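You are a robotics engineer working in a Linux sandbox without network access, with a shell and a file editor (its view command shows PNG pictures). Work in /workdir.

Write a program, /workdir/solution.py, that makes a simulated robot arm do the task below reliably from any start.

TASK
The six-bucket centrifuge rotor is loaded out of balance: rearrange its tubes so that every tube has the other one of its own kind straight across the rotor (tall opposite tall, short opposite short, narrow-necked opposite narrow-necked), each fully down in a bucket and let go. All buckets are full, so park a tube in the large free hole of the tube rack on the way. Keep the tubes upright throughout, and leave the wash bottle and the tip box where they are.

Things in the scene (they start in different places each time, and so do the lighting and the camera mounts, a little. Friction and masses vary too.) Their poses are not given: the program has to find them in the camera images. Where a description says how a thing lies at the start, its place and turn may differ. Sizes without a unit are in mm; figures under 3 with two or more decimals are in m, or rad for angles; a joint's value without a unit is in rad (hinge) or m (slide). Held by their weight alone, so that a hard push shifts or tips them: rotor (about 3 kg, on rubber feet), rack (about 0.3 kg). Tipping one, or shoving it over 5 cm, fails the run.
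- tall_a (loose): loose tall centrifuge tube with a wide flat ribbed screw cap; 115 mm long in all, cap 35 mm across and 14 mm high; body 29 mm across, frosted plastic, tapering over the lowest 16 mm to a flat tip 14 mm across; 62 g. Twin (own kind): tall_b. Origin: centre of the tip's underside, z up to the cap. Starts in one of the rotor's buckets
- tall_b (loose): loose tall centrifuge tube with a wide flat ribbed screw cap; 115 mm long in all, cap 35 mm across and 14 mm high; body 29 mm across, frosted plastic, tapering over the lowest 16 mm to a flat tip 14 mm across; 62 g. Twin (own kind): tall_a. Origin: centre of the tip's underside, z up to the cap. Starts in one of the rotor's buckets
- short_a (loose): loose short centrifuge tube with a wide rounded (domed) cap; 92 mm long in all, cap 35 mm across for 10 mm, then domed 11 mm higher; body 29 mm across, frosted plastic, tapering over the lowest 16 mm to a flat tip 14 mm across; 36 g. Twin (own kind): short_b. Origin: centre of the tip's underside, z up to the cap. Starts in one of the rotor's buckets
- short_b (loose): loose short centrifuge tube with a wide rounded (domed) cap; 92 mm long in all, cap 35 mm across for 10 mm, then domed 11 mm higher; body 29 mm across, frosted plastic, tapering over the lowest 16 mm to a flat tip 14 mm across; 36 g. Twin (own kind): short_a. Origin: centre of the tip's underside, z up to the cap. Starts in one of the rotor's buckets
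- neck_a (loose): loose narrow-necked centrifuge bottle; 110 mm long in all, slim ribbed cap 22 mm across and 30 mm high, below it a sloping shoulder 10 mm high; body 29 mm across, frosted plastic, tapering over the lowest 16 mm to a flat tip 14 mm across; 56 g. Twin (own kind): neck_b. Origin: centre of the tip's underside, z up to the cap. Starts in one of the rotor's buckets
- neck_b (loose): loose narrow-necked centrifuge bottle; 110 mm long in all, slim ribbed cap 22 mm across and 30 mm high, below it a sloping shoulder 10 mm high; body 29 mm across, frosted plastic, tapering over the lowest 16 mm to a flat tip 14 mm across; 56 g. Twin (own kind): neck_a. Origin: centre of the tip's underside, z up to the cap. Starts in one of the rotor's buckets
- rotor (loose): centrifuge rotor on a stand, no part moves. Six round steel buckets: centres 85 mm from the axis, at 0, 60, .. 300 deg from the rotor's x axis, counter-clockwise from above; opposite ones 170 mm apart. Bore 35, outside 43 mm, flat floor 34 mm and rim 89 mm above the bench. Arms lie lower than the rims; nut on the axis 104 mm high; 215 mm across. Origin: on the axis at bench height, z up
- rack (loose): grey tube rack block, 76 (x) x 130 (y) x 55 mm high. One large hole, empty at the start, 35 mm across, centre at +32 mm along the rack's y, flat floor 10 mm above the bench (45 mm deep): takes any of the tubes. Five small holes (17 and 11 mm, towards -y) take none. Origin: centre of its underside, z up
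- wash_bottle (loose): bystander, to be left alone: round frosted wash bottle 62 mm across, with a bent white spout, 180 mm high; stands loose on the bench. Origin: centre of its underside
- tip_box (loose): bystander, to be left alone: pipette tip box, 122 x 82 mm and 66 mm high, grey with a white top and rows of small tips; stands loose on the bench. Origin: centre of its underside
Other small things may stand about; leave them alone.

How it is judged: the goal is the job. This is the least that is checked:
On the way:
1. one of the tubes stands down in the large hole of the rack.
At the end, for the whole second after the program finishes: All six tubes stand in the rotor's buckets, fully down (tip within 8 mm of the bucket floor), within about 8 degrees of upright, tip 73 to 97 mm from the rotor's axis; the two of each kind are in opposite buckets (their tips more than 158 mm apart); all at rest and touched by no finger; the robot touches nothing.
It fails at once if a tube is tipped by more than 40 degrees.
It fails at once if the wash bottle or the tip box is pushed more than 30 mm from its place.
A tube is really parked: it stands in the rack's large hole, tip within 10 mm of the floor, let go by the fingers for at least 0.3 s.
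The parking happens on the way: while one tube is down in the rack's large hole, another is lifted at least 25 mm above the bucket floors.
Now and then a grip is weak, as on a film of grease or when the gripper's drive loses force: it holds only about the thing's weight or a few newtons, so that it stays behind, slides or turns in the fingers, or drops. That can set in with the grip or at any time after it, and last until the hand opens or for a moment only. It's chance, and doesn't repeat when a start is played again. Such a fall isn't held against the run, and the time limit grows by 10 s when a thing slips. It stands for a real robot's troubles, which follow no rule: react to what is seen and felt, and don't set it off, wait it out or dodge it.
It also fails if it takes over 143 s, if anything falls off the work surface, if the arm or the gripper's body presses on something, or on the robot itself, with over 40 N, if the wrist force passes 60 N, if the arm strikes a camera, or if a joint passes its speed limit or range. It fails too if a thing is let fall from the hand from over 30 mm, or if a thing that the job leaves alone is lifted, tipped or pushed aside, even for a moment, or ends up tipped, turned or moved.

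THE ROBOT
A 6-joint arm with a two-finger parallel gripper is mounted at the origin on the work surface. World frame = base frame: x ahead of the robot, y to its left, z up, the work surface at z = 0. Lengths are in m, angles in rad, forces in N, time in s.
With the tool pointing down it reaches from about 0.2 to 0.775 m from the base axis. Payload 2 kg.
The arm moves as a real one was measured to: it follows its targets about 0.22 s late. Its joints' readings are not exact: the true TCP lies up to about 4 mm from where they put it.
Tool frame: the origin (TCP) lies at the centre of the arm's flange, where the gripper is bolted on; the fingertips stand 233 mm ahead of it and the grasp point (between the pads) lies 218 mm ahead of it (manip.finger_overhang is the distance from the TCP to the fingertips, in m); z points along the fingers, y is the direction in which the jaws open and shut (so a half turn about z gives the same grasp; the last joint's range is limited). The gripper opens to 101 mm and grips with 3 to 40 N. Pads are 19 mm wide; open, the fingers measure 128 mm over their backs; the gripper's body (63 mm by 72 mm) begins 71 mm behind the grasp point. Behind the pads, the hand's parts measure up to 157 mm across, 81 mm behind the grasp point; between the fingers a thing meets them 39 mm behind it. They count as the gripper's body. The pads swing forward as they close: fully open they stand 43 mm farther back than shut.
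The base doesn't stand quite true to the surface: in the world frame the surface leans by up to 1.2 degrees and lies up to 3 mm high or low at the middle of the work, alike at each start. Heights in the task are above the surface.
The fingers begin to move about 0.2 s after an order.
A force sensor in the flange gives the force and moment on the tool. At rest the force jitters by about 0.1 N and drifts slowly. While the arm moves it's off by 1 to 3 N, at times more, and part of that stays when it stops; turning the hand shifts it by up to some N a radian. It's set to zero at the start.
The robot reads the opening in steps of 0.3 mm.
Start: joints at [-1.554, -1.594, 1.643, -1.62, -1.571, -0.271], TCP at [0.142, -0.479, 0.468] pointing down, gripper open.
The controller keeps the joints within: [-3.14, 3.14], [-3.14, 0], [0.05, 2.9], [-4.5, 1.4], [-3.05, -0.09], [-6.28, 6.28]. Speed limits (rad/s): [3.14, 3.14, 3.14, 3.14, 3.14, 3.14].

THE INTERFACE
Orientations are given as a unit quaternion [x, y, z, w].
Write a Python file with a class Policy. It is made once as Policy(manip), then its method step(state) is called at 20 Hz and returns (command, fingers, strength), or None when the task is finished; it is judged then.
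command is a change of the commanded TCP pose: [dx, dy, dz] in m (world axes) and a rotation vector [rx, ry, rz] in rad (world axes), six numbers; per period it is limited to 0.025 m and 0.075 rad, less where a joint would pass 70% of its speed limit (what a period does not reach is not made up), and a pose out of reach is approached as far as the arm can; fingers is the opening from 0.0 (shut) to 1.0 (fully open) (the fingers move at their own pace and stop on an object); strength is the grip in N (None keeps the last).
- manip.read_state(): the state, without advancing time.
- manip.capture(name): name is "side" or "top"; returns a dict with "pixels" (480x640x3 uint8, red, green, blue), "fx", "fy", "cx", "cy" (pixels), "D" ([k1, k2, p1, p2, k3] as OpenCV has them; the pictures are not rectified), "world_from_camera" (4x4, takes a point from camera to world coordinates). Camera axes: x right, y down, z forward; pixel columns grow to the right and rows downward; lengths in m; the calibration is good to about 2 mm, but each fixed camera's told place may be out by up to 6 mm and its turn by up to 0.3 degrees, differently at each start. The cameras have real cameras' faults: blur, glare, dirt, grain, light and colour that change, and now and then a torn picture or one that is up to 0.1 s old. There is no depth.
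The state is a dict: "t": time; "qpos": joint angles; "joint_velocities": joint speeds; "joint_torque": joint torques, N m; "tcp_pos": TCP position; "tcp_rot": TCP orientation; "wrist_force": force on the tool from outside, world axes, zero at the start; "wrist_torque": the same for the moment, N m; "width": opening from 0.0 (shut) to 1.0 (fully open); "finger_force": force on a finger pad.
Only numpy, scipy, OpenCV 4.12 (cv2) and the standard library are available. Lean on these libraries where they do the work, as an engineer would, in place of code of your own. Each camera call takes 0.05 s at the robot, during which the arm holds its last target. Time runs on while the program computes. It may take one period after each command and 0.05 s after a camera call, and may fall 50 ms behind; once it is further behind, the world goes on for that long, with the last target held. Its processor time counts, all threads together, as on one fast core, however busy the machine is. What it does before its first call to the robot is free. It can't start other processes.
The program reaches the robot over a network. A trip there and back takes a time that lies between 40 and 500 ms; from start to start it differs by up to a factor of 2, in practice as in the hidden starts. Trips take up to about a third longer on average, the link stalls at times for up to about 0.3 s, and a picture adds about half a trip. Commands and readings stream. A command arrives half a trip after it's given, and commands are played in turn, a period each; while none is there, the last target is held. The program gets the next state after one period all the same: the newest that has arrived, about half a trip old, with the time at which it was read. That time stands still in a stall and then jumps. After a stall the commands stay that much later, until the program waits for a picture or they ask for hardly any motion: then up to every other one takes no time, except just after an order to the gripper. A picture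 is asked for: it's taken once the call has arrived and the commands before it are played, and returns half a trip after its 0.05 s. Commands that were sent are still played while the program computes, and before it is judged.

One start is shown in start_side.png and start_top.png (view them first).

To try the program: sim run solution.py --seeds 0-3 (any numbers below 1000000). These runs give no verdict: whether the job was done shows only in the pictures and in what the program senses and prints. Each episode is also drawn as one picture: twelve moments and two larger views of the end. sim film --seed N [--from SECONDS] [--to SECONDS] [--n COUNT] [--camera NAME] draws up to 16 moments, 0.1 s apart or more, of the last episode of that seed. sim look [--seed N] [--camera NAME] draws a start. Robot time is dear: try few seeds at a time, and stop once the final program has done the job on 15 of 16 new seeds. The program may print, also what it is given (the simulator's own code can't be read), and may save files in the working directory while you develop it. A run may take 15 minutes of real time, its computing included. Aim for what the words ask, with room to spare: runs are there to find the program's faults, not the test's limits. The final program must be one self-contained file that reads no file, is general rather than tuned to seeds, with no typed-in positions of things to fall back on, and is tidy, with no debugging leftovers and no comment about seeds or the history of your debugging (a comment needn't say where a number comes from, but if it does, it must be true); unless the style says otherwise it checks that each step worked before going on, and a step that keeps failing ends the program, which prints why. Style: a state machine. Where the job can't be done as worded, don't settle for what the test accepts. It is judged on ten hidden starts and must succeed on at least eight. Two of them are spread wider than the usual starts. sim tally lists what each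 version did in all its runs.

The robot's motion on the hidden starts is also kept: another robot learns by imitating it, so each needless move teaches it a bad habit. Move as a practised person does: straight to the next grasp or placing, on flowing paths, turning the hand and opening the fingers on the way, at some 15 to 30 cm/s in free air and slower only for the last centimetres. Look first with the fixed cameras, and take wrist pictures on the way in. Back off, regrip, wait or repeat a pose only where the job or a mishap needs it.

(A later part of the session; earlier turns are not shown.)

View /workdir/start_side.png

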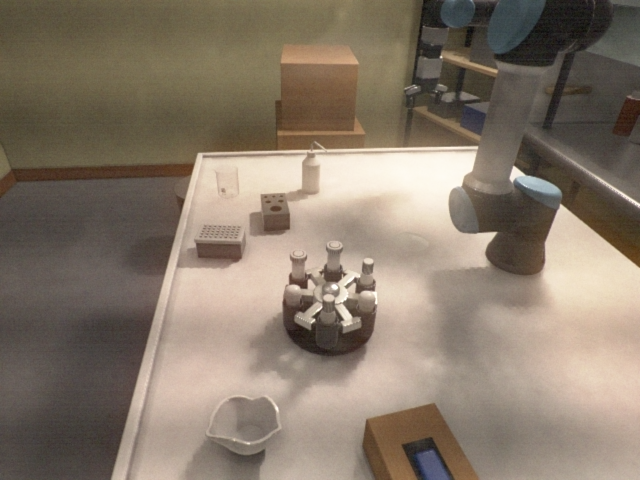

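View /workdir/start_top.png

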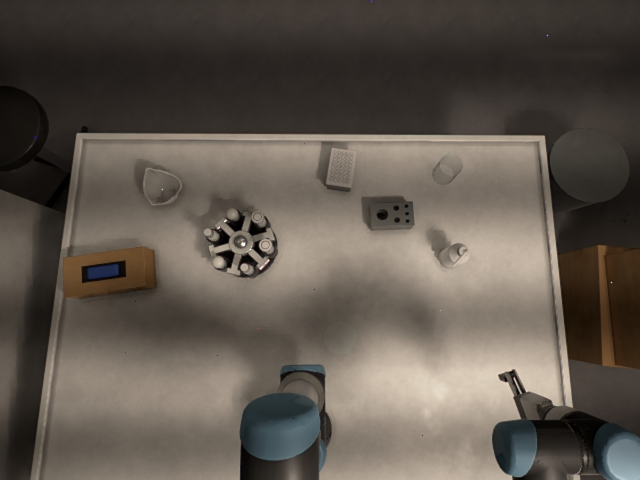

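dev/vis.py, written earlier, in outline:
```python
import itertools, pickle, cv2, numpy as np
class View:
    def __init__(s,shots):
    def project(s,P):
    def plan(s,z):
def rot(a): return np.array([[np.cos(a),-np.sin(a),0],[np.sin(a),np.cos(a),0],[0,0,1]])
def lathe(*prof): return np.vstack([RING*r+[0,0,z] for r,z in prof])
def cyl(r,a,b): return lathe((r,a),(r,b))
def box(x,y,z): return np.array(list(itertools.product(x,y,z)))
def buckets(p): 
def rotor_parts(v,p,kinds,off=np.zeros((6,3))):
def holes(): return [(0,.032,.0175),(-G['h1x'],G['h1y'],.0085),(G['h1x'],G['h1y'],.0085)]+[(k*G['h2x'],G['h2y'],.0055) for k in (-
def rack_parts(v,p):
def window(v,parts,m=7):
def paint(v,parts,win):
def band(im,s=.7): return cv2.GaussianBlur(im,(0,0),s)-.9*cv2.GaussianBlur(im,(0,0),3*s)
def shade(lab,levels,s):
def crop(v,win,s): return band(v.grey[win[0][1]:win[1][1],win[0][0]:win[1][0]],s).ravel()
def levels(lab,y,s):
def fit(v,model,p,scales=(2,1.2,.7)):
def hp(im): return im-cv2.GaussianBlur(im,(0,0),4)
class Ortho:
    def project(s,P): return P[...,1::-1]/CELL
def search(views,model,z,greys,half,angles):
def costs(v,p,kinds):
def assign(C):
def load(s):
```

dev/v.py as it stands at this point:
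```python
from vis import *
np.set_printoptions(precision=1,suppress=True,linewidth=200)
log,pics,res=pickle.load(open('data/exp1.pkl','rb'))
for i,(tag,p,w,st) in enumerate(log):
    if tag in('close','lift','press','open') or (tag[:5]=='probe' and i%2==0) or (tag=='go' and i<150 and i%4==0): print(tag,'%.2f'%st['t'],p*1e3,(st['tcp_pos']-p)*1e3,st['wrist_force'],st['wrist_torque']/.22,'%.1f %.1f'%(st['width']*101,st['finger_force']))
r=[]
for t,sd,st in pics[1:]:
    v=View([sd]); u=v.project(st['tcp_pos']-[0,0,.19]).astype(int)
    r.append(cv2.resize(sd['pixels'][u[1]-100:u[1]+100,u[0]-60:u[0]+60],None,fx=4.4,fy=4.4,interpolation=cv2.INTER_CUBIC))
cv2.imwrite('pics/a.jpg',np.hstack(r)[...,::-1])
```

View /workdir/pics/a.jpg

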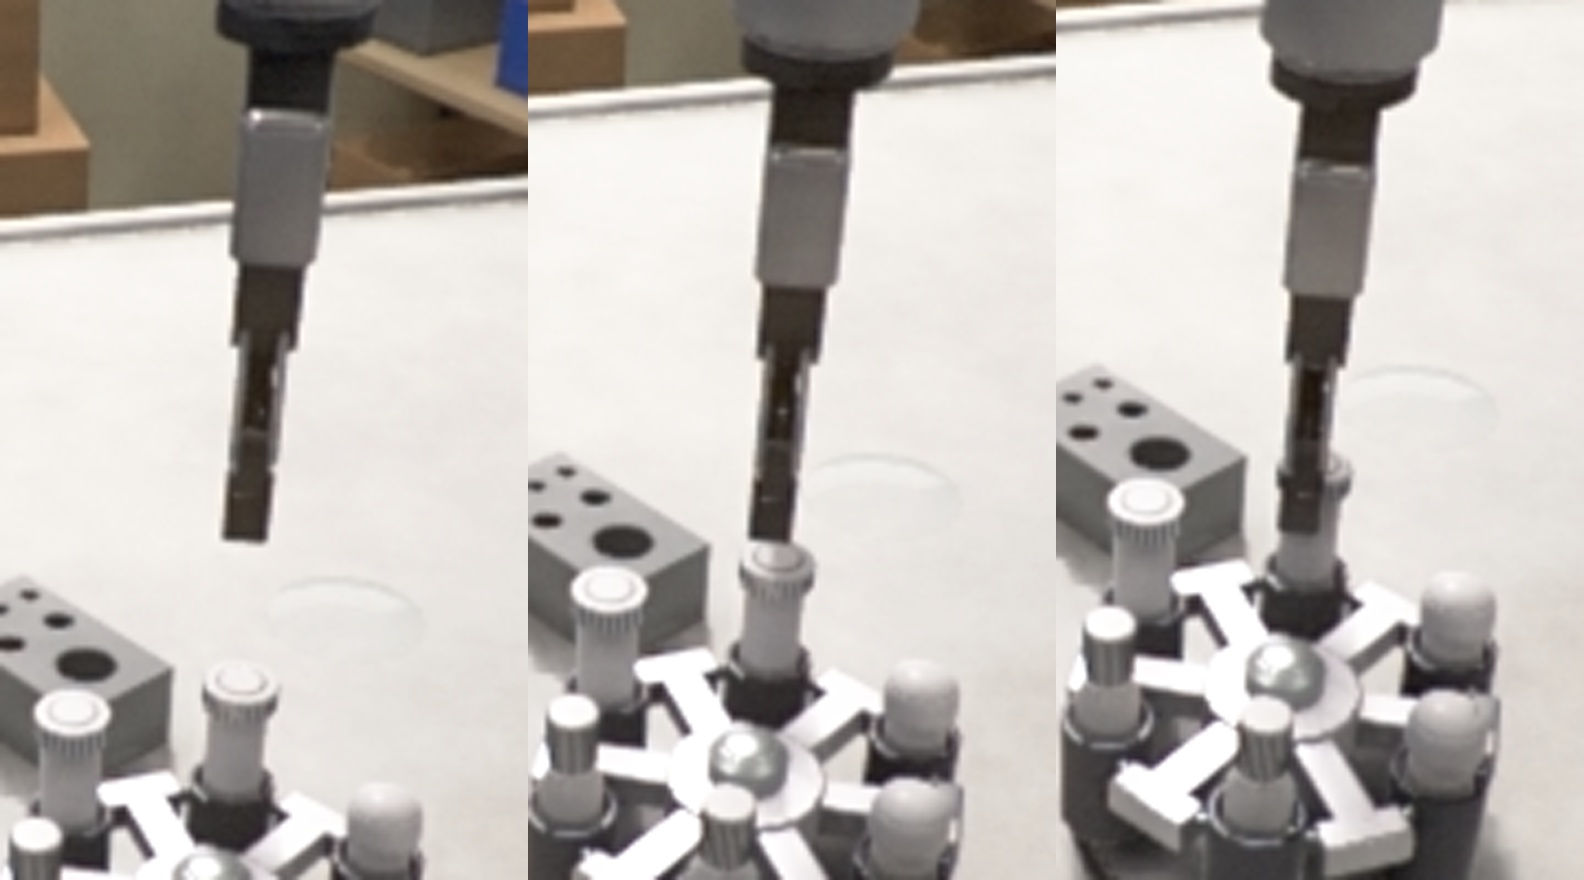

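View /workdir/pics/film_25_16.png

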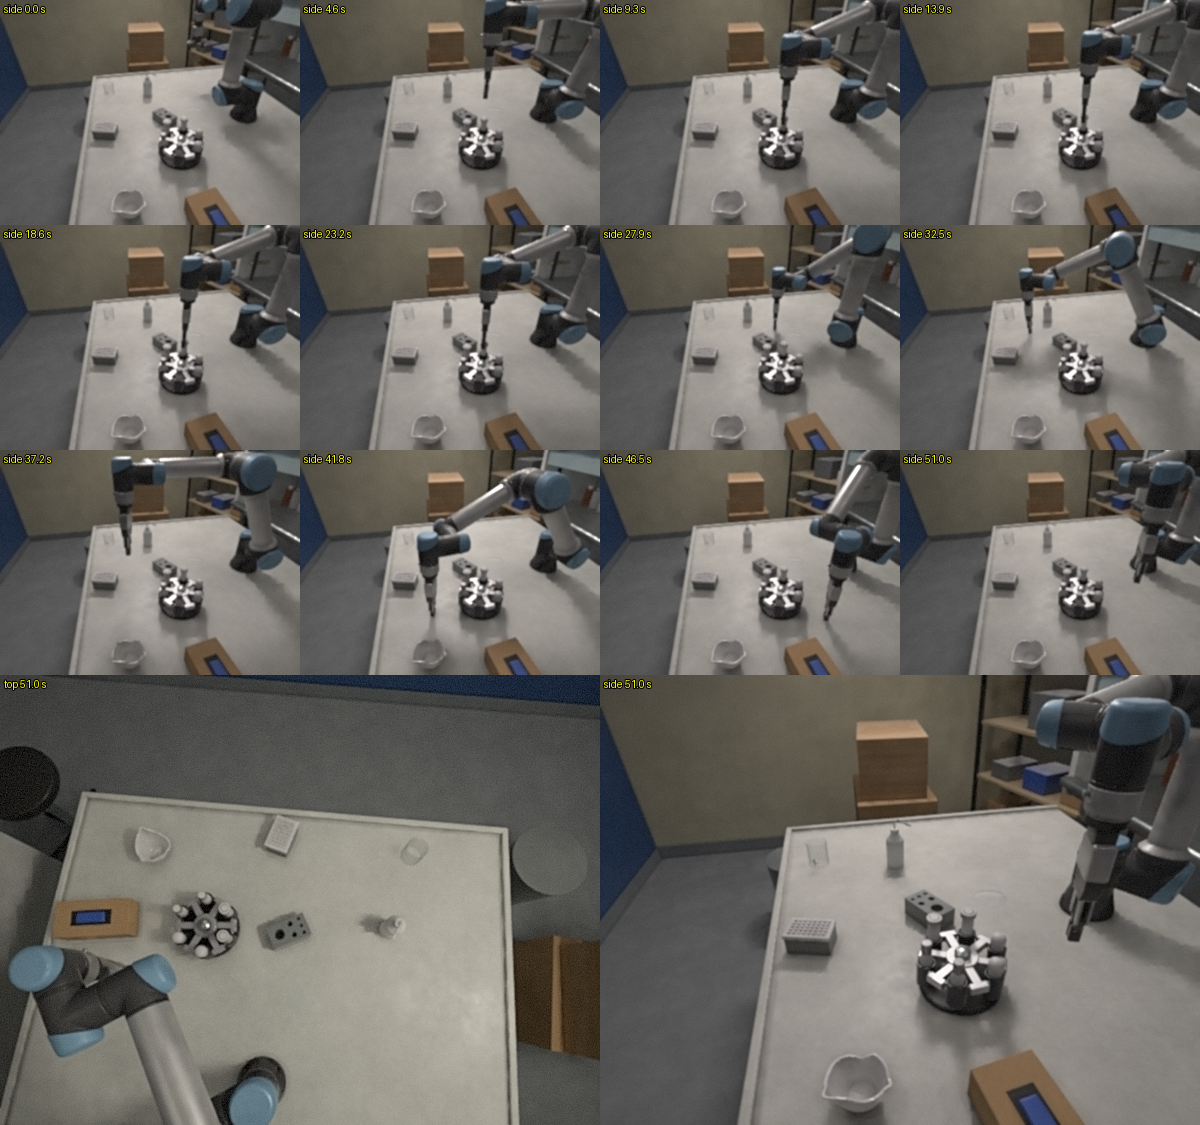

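```bash
cd /workdir; cat > dev/v.py <<'E'
from vis import *
import time
res=pickle.load(open('data/res.pkl','rb'))
for s in range(24):
    o,_=pickle.load(open(f'data/s{s}.pkl','rb'))
    for k in (0,1):
        a,b=[cv2.cvtColor(c['pixels'],cv2.COLOR_RGB2GRAY).astype(np.float32) for c in o[k:k+3:2]]
        sh=[cv2.phaseCorrelate(cv2.GaussianBlur(a[r:r+80],(0,0),1),cv2.GaussianBlur(b[r:r+80],(0,0),1))[0][0] for r in range(0,480,80)]
        d=np.abs(cv2.GaussianBlur(a-b*a.mean()/b.mean(),(0,0),1))
        if np.abs(sh).max()>.3 or d.max()>25: print(s,k,np.round(sh,1),d.max(),a.mean()/b.mean())
V=load(0)
from scipy.optimize import least_squares
for uv in ([(424,315),(373,203)],[(440,317),(374,154)]):
    print(least_squares(lambda P:np.r_[V[0].project(P)-uv[0],V[1].project(P)-uv[1]],[.3,-.3,0]).x)
def bottle(V,avoid):
    g=GRID[::2,::2].reshape(-1,2)
    for c,r in avoid: g=g[np.linalg.norm(g-c[:2],axis=1)>r]
    tot=0
    for v in V:
        im=cv2.GaussianBlur(np.log(v.grey+30),(0,0),.8)
        gr=np.dstack([cv2.Sobel(im,-1,1,0),cv2.Sobel(im,-1,0,1)]); gr/=np.linalg.norm(gr,axis=2,keepdims=True)+.06
        d=g-v.pos[:2]; d/=np.linalg.norm(d,axis=1,keepdims=True); n=d[:,::-1]*[1,-1]; sides=[]
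        for sg in (1,-1):
            sc=0
            prof=[(.031,z) for z in np.linspace(.01,.11,6)]+[(.014,.14),(.014,.148)]
            for r,z in prof:
                uv=v.project(np.c_[g+sg*r*n,np.full(len(g),z)]); t=v.project(np.c_[g+sg*r*n,np.full(len(g),z+.01)])-uv; t/=np.linalg.norm(t,axis=1,keepdims=True)
                q=cv2.remap(gr,uv[None].astype(np.float32),None,cv2.INTER_LINEAR)[0]
                sc=sc+np.abs(q[:,0]*t[:,1]-q[:,1]*t[:,0])-np.abs((q*t).sum(1))
            sides.append(sc/len(prof))
        tot=tot+np.minimum(*sides)+.5*sum(sides)
    i=tot.argmax(); return g[i],tot[i],tot[np.linalg.norm(g-g[i],axis=1)>.08].max()
T=[]
for s in range(24):
    V=load(s); t=time.process_time(); r=res[s][1][0][0]; k=res[s][5][0][0]
    p,a,b=bottle(V,[(r,.135),(k,.06)]); print(s,p.round(3),'%.2f %.2f  d %.3f %.3f rack-rotor %.3f t %.2f'%(a,b,np.linalg.norm(p-r[:2]),np.linalg.norm(p-k[:2]),np.linalg.norm((r-k)[:2]),time.process_time()-t))
    v=V[1]; u=v.project(np.r_[p,.09]).astype(int); im=cv2.getRectSubPix(v.grey,(64,80),tuple(map(float,u))); im=cv2.resize(im,None,fx=3,fy=3).astype(np.uint8); im=np.dstack([im]*3)
    for rr,z in [(.031,.01),(.031,.11),(.014,.14),(.014,.148),(0,.18)]:
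        for sg in(1,-1): cv2.circle(im,tuple(((v.project(np.r_[p+[sg*rr,0],z])-u+[32,40])*3).astype(int).tolist()),1,(0,0,255),-1)
    T.append(im)
cv2.imwrite('pics/a.jpg',np.vstack([np.hstack(T[i:i+8]) for i in (0,8,16)]))
E
OMP_NUM_THREADS=1 python3 dev/v.py
```

View /workdir/pics/a.jpg

```text
6 1 [ 0. -0. -0.  0.  0.  0.] 26.691568 0.99559957
10 1 [ 0. -0.  0. -0.  0. -0.] 25.6085 1.0032424
11 0 [ 0. -0.  0. -0. -0. -0.] 33.46108 1.0093209
11 1 [-0.   0.  -0.  -0.   0.1 -0.1] 71.0829 1.0177051
12 1 [ 0.  0. -0.  0. -0. -0.] 39.121456 1.0075183
14 0 [-0. -0. -0.  0. -0.  0.] 27.951237 0.9799853
20 0 [-0.  0. -0. -0. -0.  0.] 78.3758 1.0126189
22 0 [ 0. -0. -0. -0.  0.  0.] 29.883005 0.9745474
[ 0.33820675 -0.37048685  0.01439816]
[ 0.33894221 -0.37135844  0.1809983 ]
0 [ 0.786 -0.426] 1.41 1.28  d 0.442 0.583 rack-rotor 0.252 t 0.19
1 [ 0.522 -0.36 ] 1.47 1.12  d 0.577 0.346 rack-rotor 0.268 t 0.20
2 [ 0.552 -0.378] 1.25 1.20  d 0.224 0.462 rack-rotor 0.238 t 0.24
3 [ 0.498 -0.396] 1.62 1.23  d 0.467 0.254 rack-rotor 0.219 t 0.22
4 [ 0.378 -0.246] 1.19 1.16  d 0.139 0.491 rack-rotor 0.394 t 0.15
5 [ 0.198 -0.192] 1.20 1.19  d 0.485 0.494 rack-rotor 0.317 t 0.12
6 [ 0.57  -0.414] 1.83 1.20  d 0.330 0.545 rack-rotor 0.238 t 0.21
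7 [ 0.78  -0.426] 1.14 1.12  d 0.527 0.294 rack-rotor 0.280 t 0.18
8 [ 0.516 -0.42 ] 2.00 1.32  d 0.359 0.614 rack-rotor 0.255 t 0.21
9 [ 0.78 -0.42] 1.12 1.02  d 0.643 0.447 rack-rotor 0.292 t 0.18
10 [ 0.546 -0.396] 1.50 1.07  d 0.249 0.673 rack-rotor 0.425 t 0.20
11 [ 0.51 -0.42] 1.06 0.88  d 0.245 0.744 rack-rotor 0.524 t 0.20
12 [ 0.552 -0.408] 1.84 1.17  d 0.573 0.331 rack-rotor 0.242 t 0.23
13 [ 0.786 -0.426] 1.43 1.43  d 0.700 0.456 rack-rotor 0.245 t 0.22
14 [0.558 0.06 ] 1.25 1.24  d 0.141 0.091 rack-rotor 0.223 t 0.20
15 [ 0.528 -0.378] 1.21 1.19  d 0.137 0.657 rack-rotor 0.521 t 0.22
16 [ 0.528 -0.324] 1.70 0.99  d 0.553 0.320 rack-rotor 0.237 t 0.20
17 [0.228 0.006] 1.21 1.05  d 0.399 0.390 rack-rotor 0.437 t 0.18
18 [ 0.54  -0.396] 1.12 1.00  d 0.491 0.317 rack-rotor 0.182 t 0.21
19 [ 0.564 -0.402] 1.94 1.13  d 0.658 0.307 rack-rotor 0.384 t 0.20
20 [ 0.546 -0.402] 1.58 1.27  d 0.573 0.245 rack-rotor 0.356 t 0.20
21 [ 0.342 -0.348] 1.25 1.20  d 0.367 0.589 rack-rotor 0.237 t 0.19
22 [ 0.594 -0.366] 1.85 1.21  d 0.596 0.335 rack-rotor 0.303 t 0.23
23 [ 0.576 -0.42 ] 1.28 1.24  d 0.277 0.735 rack-rotor 0.478 t 0.24
```

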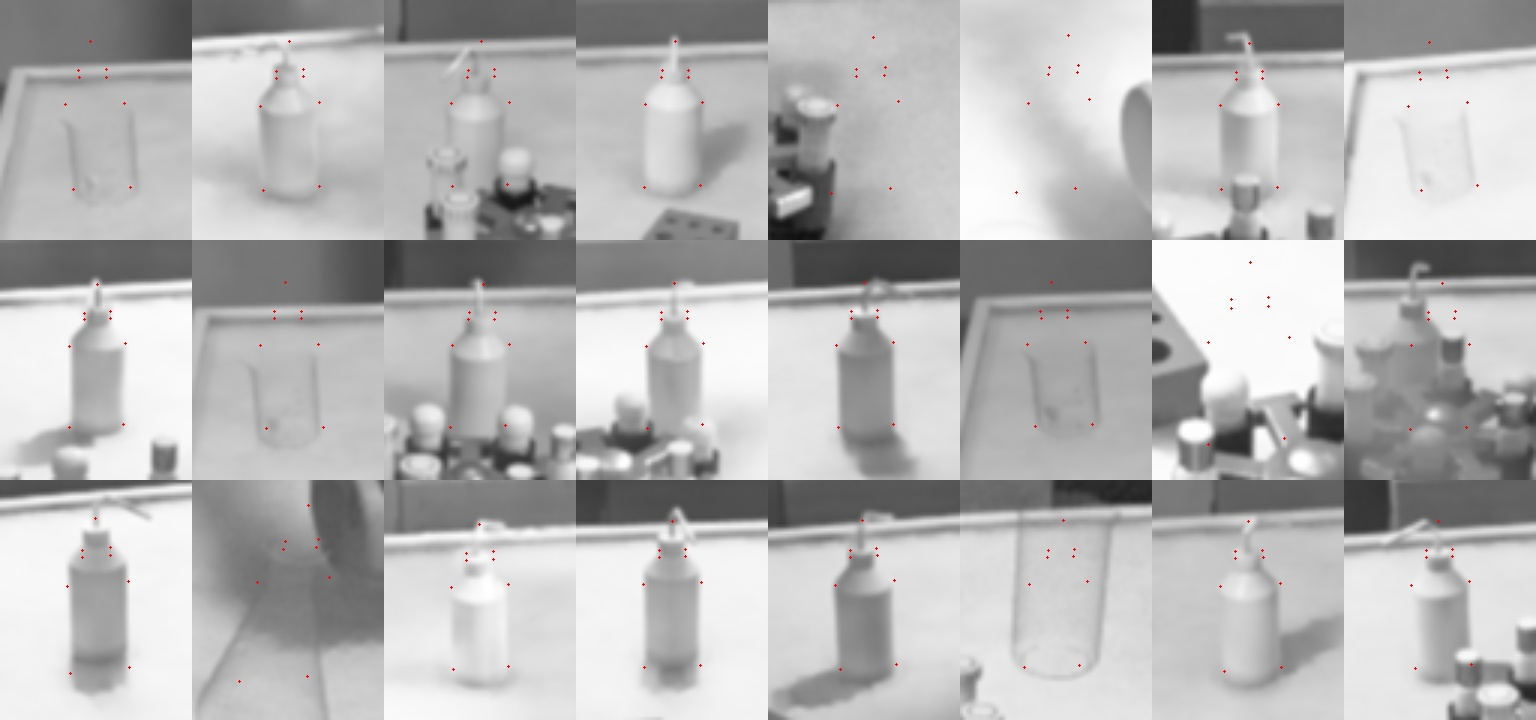

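```bash
cd /workdir; cat > dev/v.py <<'E'
from vis import *
import time
res=pickle.load(open('data/res.pkl','rb'))
BOT=[(1,lathe((.029,0),(.031,.005),(.031,.110),(.014,.130))),(1,cyl(.014,.13,.148)),(1,cyl(.004,.148,.175))]
def field(im,floor):
    im=cv2.GaussianBlur(im,(0,0),.7); x,y=cv2.Sobel(im,-1,1,0),cv2.Sobel(im,-1,0,1)
    return np.dstack([x*x-y*y,2*x*y])/(x*x+y*y+floor**2)[...,None]
FULL=(np.array([0,0]),np.array([640,480]))
def bottle(V,known,fl):
    tot=0
    for v,parts in zip(V,known):
        f=field(np.log(v.grey+30),fl)
        f[cv2.dilate(paint(v,parts,FULL)[::SS,::SS],np.ones((5,5)))>0]=0
        sc=np.zeros(GRID.shape[:2],np.float32); n=50
        for i in range(0,250,n):
            for j in range(0,400,n):
                g=GRID[i:i+n,j:j+n]; c=np.r_[g.mean((0,1)),0]; ps=[(l,P+c) for l,P in BOT]
                uv=v.project(np.vstack([P for _,P in ps])); win=(uv.min(0).astype(int)-3,uv.max(0).astype(int)+4)
                if (win[1]-win[0]).max()>150: continue
                t=field(cv2.resize(paint(v,ps,win).astype(np.float32),None,fx=1/SS,fy=1/SS,interpolation=cv2.INTER_AREA),1.5)
                at=v.project(np.dstack([g,np.full(g.shape[:2],.08)]))-v.project(c+[0,0,.08])+win[0]
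                lo=np.clip(at.min((0,1)).astype(int),0,[640,480]); hi=np.clip(at.max((0,1)).astype(int)+2+win[1]-win[0],0,[640,480])
                if (hi-lo<=win[1]-win[0]).any(): continue
                m=cv2.matchTemplate(f[lo[1]:hi[1],lo[0]:hi[0]],t,cv2.TM_CCORR)/np.linalg.norm(t,axis=2).sum()
                sc[i:i+n,j:j+n]=cv2.remap(m,(at-lo).astype(np.float32),None,cv2.INTER_LINEAR)
        tot=tot+cv2.dilate(sc,np.ones((5,5)))
    i=np.unravel_index(tot.argmax(),tot.shape); return GRID[i],tot[i],tot[np.linalg.norm(GRID-GRID[i],axis=2)>.06].max()
for s in range(24):
    V=load(s); R=res[s]; out=''
    for fl in (.06,.12,.2):
        t=time.process_time()
        p,a,b=bottle(V,[rotor_parts(v,R[1][i][0],R[2])+rack_parts(v,R[5][i][0]) for i,v in enumerate(V)],fl); out+=' | %.3f %.3f  %.2f %.2f'%(*p,a,b)
    print(s,out,'d %.3f t %.2f'%(np.linalg.norm(p-R[1][0][0][:2]),time.process_time()-t))
from scipy.spatial.transform import Rotation as Ro
log,pics,r=pickle.load(open('data/exp1.pkl','rb')); np.set_printoptions(precision=1,suppress=True,linewidth=200)
for t,sd,st in pics[1:2]:
    v=View([sd]); Rm=Ro.from_quat(st['tcp_rot']).as_matrix(); sg=np.sign(Rm[:,1]@(v.pos-st['tcp_pos']))
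    X,Z=np.meshgrid(np.arange(-.03,.0301,.003),np.arange(.1,.25,.004))
    uv=v.project(np.dstack([X,0*X+sg*.04,Z])@Rm.T+st['tcp_pos']).astype(np.float32)
    for z,row in zip(Z[:,0],cv2.remap(v.grey,uv,None,1)): print('%.3f'%z,row.astype(int))
E
OMP_NUM_THREADS=1 python3 dev/v.py
```

```text
0  | 0.549 -0.432  0.94 0.75 | 0.549 -0.432  0.81 0.63 | 0.549 -0.432  0.66 0.52 d 0.362 t 0.97
1  | 0.519 -0.366  1.00 0.69 | 0.519 -0.366  0.89 0.62 | 0.519 -0.366  0.75 0.55 d 0.583 t 0.96
2  | 0.792 -0.438  0.77 0.69 | 0.792 -0.438  0.66 0.60 | 0.792 -0.438  0.51 0.50 d 0.389 t 0.92
3  | 0.498 -0.411  1.07 0.80 | 0.495 -0.408  0.93 0.66 | 0.495 -0.408  0.76 0.51 d 0.479 t 0.94
4  | 0.546 -0.405  0.73 0.61 | 0.546 -0.405  0.67 0.48 | 0.546 -0.402  0.58 0.41 d 0.189 t 0.93
5  | 0.501 -0.378  0.78 0.64 | 0.501 -0.381  0.63 0.51 | 0.501 -0.381  0.47 0.41 d 0.528 t 0.91
6  | 0.567 -0.423  1.01 0.72 | 0.567 -0.423  0.89 0.62 | 0.567 -0.423  0.72 0.49 d 0.339 t 0.89
7  | 0.342 -0.369  0.98 0.82 | 0.330 -0.369  0.84 0.72 | 0.330 -0.369  0.69 0.61 d 0.527 t 0.92
8  | 0.510 -0.426  1.11 0.67 | 0.510 -0.426  1.00 0.55 | 0.510 -0.426  0.86 0.43 d 0.366 t 0.91
9  | 0.486 -0.459  0.96 0.70 | 0.486 -0.459  0.80 0.54 | 0.486 -0.459  0.61 0.38 d 0.672 t 0.96
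10  | 0.546 -0.390  0.82 0.77 | 0.546 -0.390  0.72 0.65 | 0.543 -0.396  0.61 0.59 d 0.249 t 0.94
11  | 0.507 -0.408  0.85 0.54 | 0.507 -0.408  0.67 0.43 | 0.507 -0.408  0.52 0.36 d 0.235 t 0.92
12  | 0.546 -0.393  1.22 0.94 | 0.546 -0.393  1.15 0.82 | 0.546 -0.393  1.05 0.70 d 0.559 t 1.02
13  | 0.540 -0.408  0.89 0.86 | 0.333 -0.363  0.74 0.73 | 0.282 0.081  0.61 0.60 d 0.334 t 0.86
14  | 0.567 -0.450  0.87 0.80 | 0.567 -0.450  0.76 0.69 | 0.567 -0.453  0.65 0.57 d 0.651 t 0.89
15  | 0.780 -0.435  0.81 0.78 | 0.777 -0.435  0.69 0.66 | 0.777 -0.435  0.54 0.54 d 0.300 t 0.86
16  | 0.516 -0.372  1.26 0.81 | 0.516 -0.372  1.17 0.70 | 0.516 -0.372  1.05 0.61 d 0.599 t 0.93
17  | 0.270 0.087  0.72 0.72 | 0.531 -0.474  0.62 0.61 | 0.531 -0.474  0.51 0.50 d 0.231 t 0.76
18  | 0.537 -0.387  0.78 0.60 | 0.537 -0.393  0.66 0.44 | 0.537 -0.393  0.51 0.35 d 0.488 t 0.76
19  | 0.558 -0.423  1.21 0.90 | 0.558 -0.420  1.11 0.78 | 0.558 -0.420  0.97 0.64 d 0.675 t 0.80
20  | 0.543 -0.399  1.06 0.75 | 0.543 -0.402  0.98 0.69 | 0.543 -0.402  0.88 0.60 d 0.573 t 0.76
21  | 0.336 -0.363  0.94 0.83 | 0.348 -0.363  0.79 0.72 | 0.348 -0.363  0.65 0.60 d 0.375 t 0.96
22  | 0.591 -0.363  0.94 0.78 | 0.591 -0.363  0.81 0.66 | 0.591 -0.363  0.66 0.53 d 0.593 t 0.95
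23  | 0.573 -0.414  0.79 0.75 | 0.573 -0.417  0.69 0.60 | 0.573 -0.417  0.59 0.46 d 0.274 t 0.92
0.100 [241 241 241 241 241 242 242 237  92  48  51  51  50  52  51  48  88 232 245 244 244]
0.104 [242 241 241 242 241 242 244 242  89  50  54  53  52  53  54  51  87 242 245 245 245]
0.108 [240 240 240 242 242 242 242 240  93  52  54  54  53  54  53  52  83 241 244 244 245]
0.112 [240 241 241 241 242 242 243 230  95  52  53  53  55  54  54  51  89 236 244 243 243]
0.116 [239 239 239 240 240 240 241 237 103  49  51  51  51  53  53  50  94 231 243 243 243]
0.120 [238 238 239 239 240 241 241 241 102  78  68  47  50  47  61  77  85 218 243 242 242]
0.124 [239 238 237 238 239 238 239 238 115  91  85  44  47  46  67  94  94 222 242 241 241]
0.128 [238 237 236 236 236 236 237 237 227 147  92  38  42  40  66 130 229 239 240 240 240]
0.132 [235 235 235 235 236 236 237 236 236 161  92  36  34  35  61 134 237 240 239 239 239]
0.136 [235 234 234 235 236 236 236 236 235 149 123  63  35  34  67 138 235 241 239 239 239]
0.140 [236 236 236 235 235 236 235 235 234 140 137  60  31  35  69 138 232 239 239 239 239]
0.144 [237 237 237 236 235 235 236 236 234 147 105  47  32  36  72 139 234 239 239 239 240]
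0.148 [236 237 236 236 236 235 235 235 233 156 102  39  35  37  69 138 236 239 239 239 239]
0.152 [234 235 234 235 235 236 235 234 233 161  99  38  44  39  66 135 234 237 238 237 237]
0.156 [232 233 234 234 234 234 233 233 231 154  93  46  51  38  62 129 226 236 235 236 237]
0.160 [232 232 233 233 232 232 232 233 232 142  90  42  42  39  61 126 222 234 234 235 237]
0.164 [232 232 231 232 231 232 233 234 234 145  91  61  64  71  74 121 216 234 234 235 236]
0.168 [232 231 231 231 231 232 232 233 232 153  93  61  61  60  75 125 223 236 236 236 236]
0.172 [232 231 231 232 232 232 231 231 231 147  86  50  50  47  64 111 228 235 235 236 237]
0.176 [231 231 231 231 231 232 231 230 228 147  82  50  51  50  64 109 229 237 237 239 239]
0.180 [232 231 231 231 230 232 232 231 231 193  94  54  53  54  67 130 232 238 238 239 239]
0.184 [233 233 233 232 233 233 233 232 233 181  73  55  55  58  68 113 218 238 237 237 237]
0.188 [233 233 234 234 234 234 235 234 234 160  52  55  56  57  58  76 209 238 237 237 238]
0.192 [233 233 235 235 235 236 236 236 236 167  48  54  58  58  58  75 214 239 239 238 239]
0.196 [232 232 234 234 235 235 235 236 239 164  50  52  57  62  71  77 225 240 238 239 239]
0.200 [232 232 233 233 234 233 234 235 237 161  57  50  53  55  54  78 228 240 239 239 239]
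0.204 [232 232 233 233 233 234 234 236 236 170  60  52  54  55  55  84 221 239 239 240 240]
0.208 [233 233 233 234 234 234 235 235 236 180  61  53  56  56  54  84 210 241 240 240 240]
0.212 [232 233 234 234 235 235 235 236 236 181  54  52  55  55  54  80 206 242 240 240 239]
0.216 [233 233 233 233 235 234 234 236 236 190  82  75  81  85  77  93 211 241 240 240 240]
0.220 [232 233 233 233 233 233 234 235 235 236 222 217 219 224 225 231 239 241 240 240 239]
0.224 [234 234 234 234 234 234 235 235 235 237 237 238 238 239 239 238 238 239 240 239 239]
0.228 [235 234 233 233 234 234 234 235 236 236 237 237 237 237 237 236 236 237 239 239 239]
0.232 [225 228 229 230 233 234 234 234 235 234 235 235 236 236 236 236 236 237 237 237 237]
0.236 [230 229 226 223 225 227 232 233 234 233 233 234 234 234 235 235 236 237 237 237 236]
0.240 [238 238 238 235 233 231 228 232 233 232 232 232 235 235 235 235 236 237 236 235 235]
0.244 [236 236 237 237 237 238 238 234 233 233 232 234 235 235 235 234 235 236 236 236 235]
0.248 [232 232 233 234 235 236 237 237 234 233 234 234 236 235 234 234 234 235 235 235 235]
```

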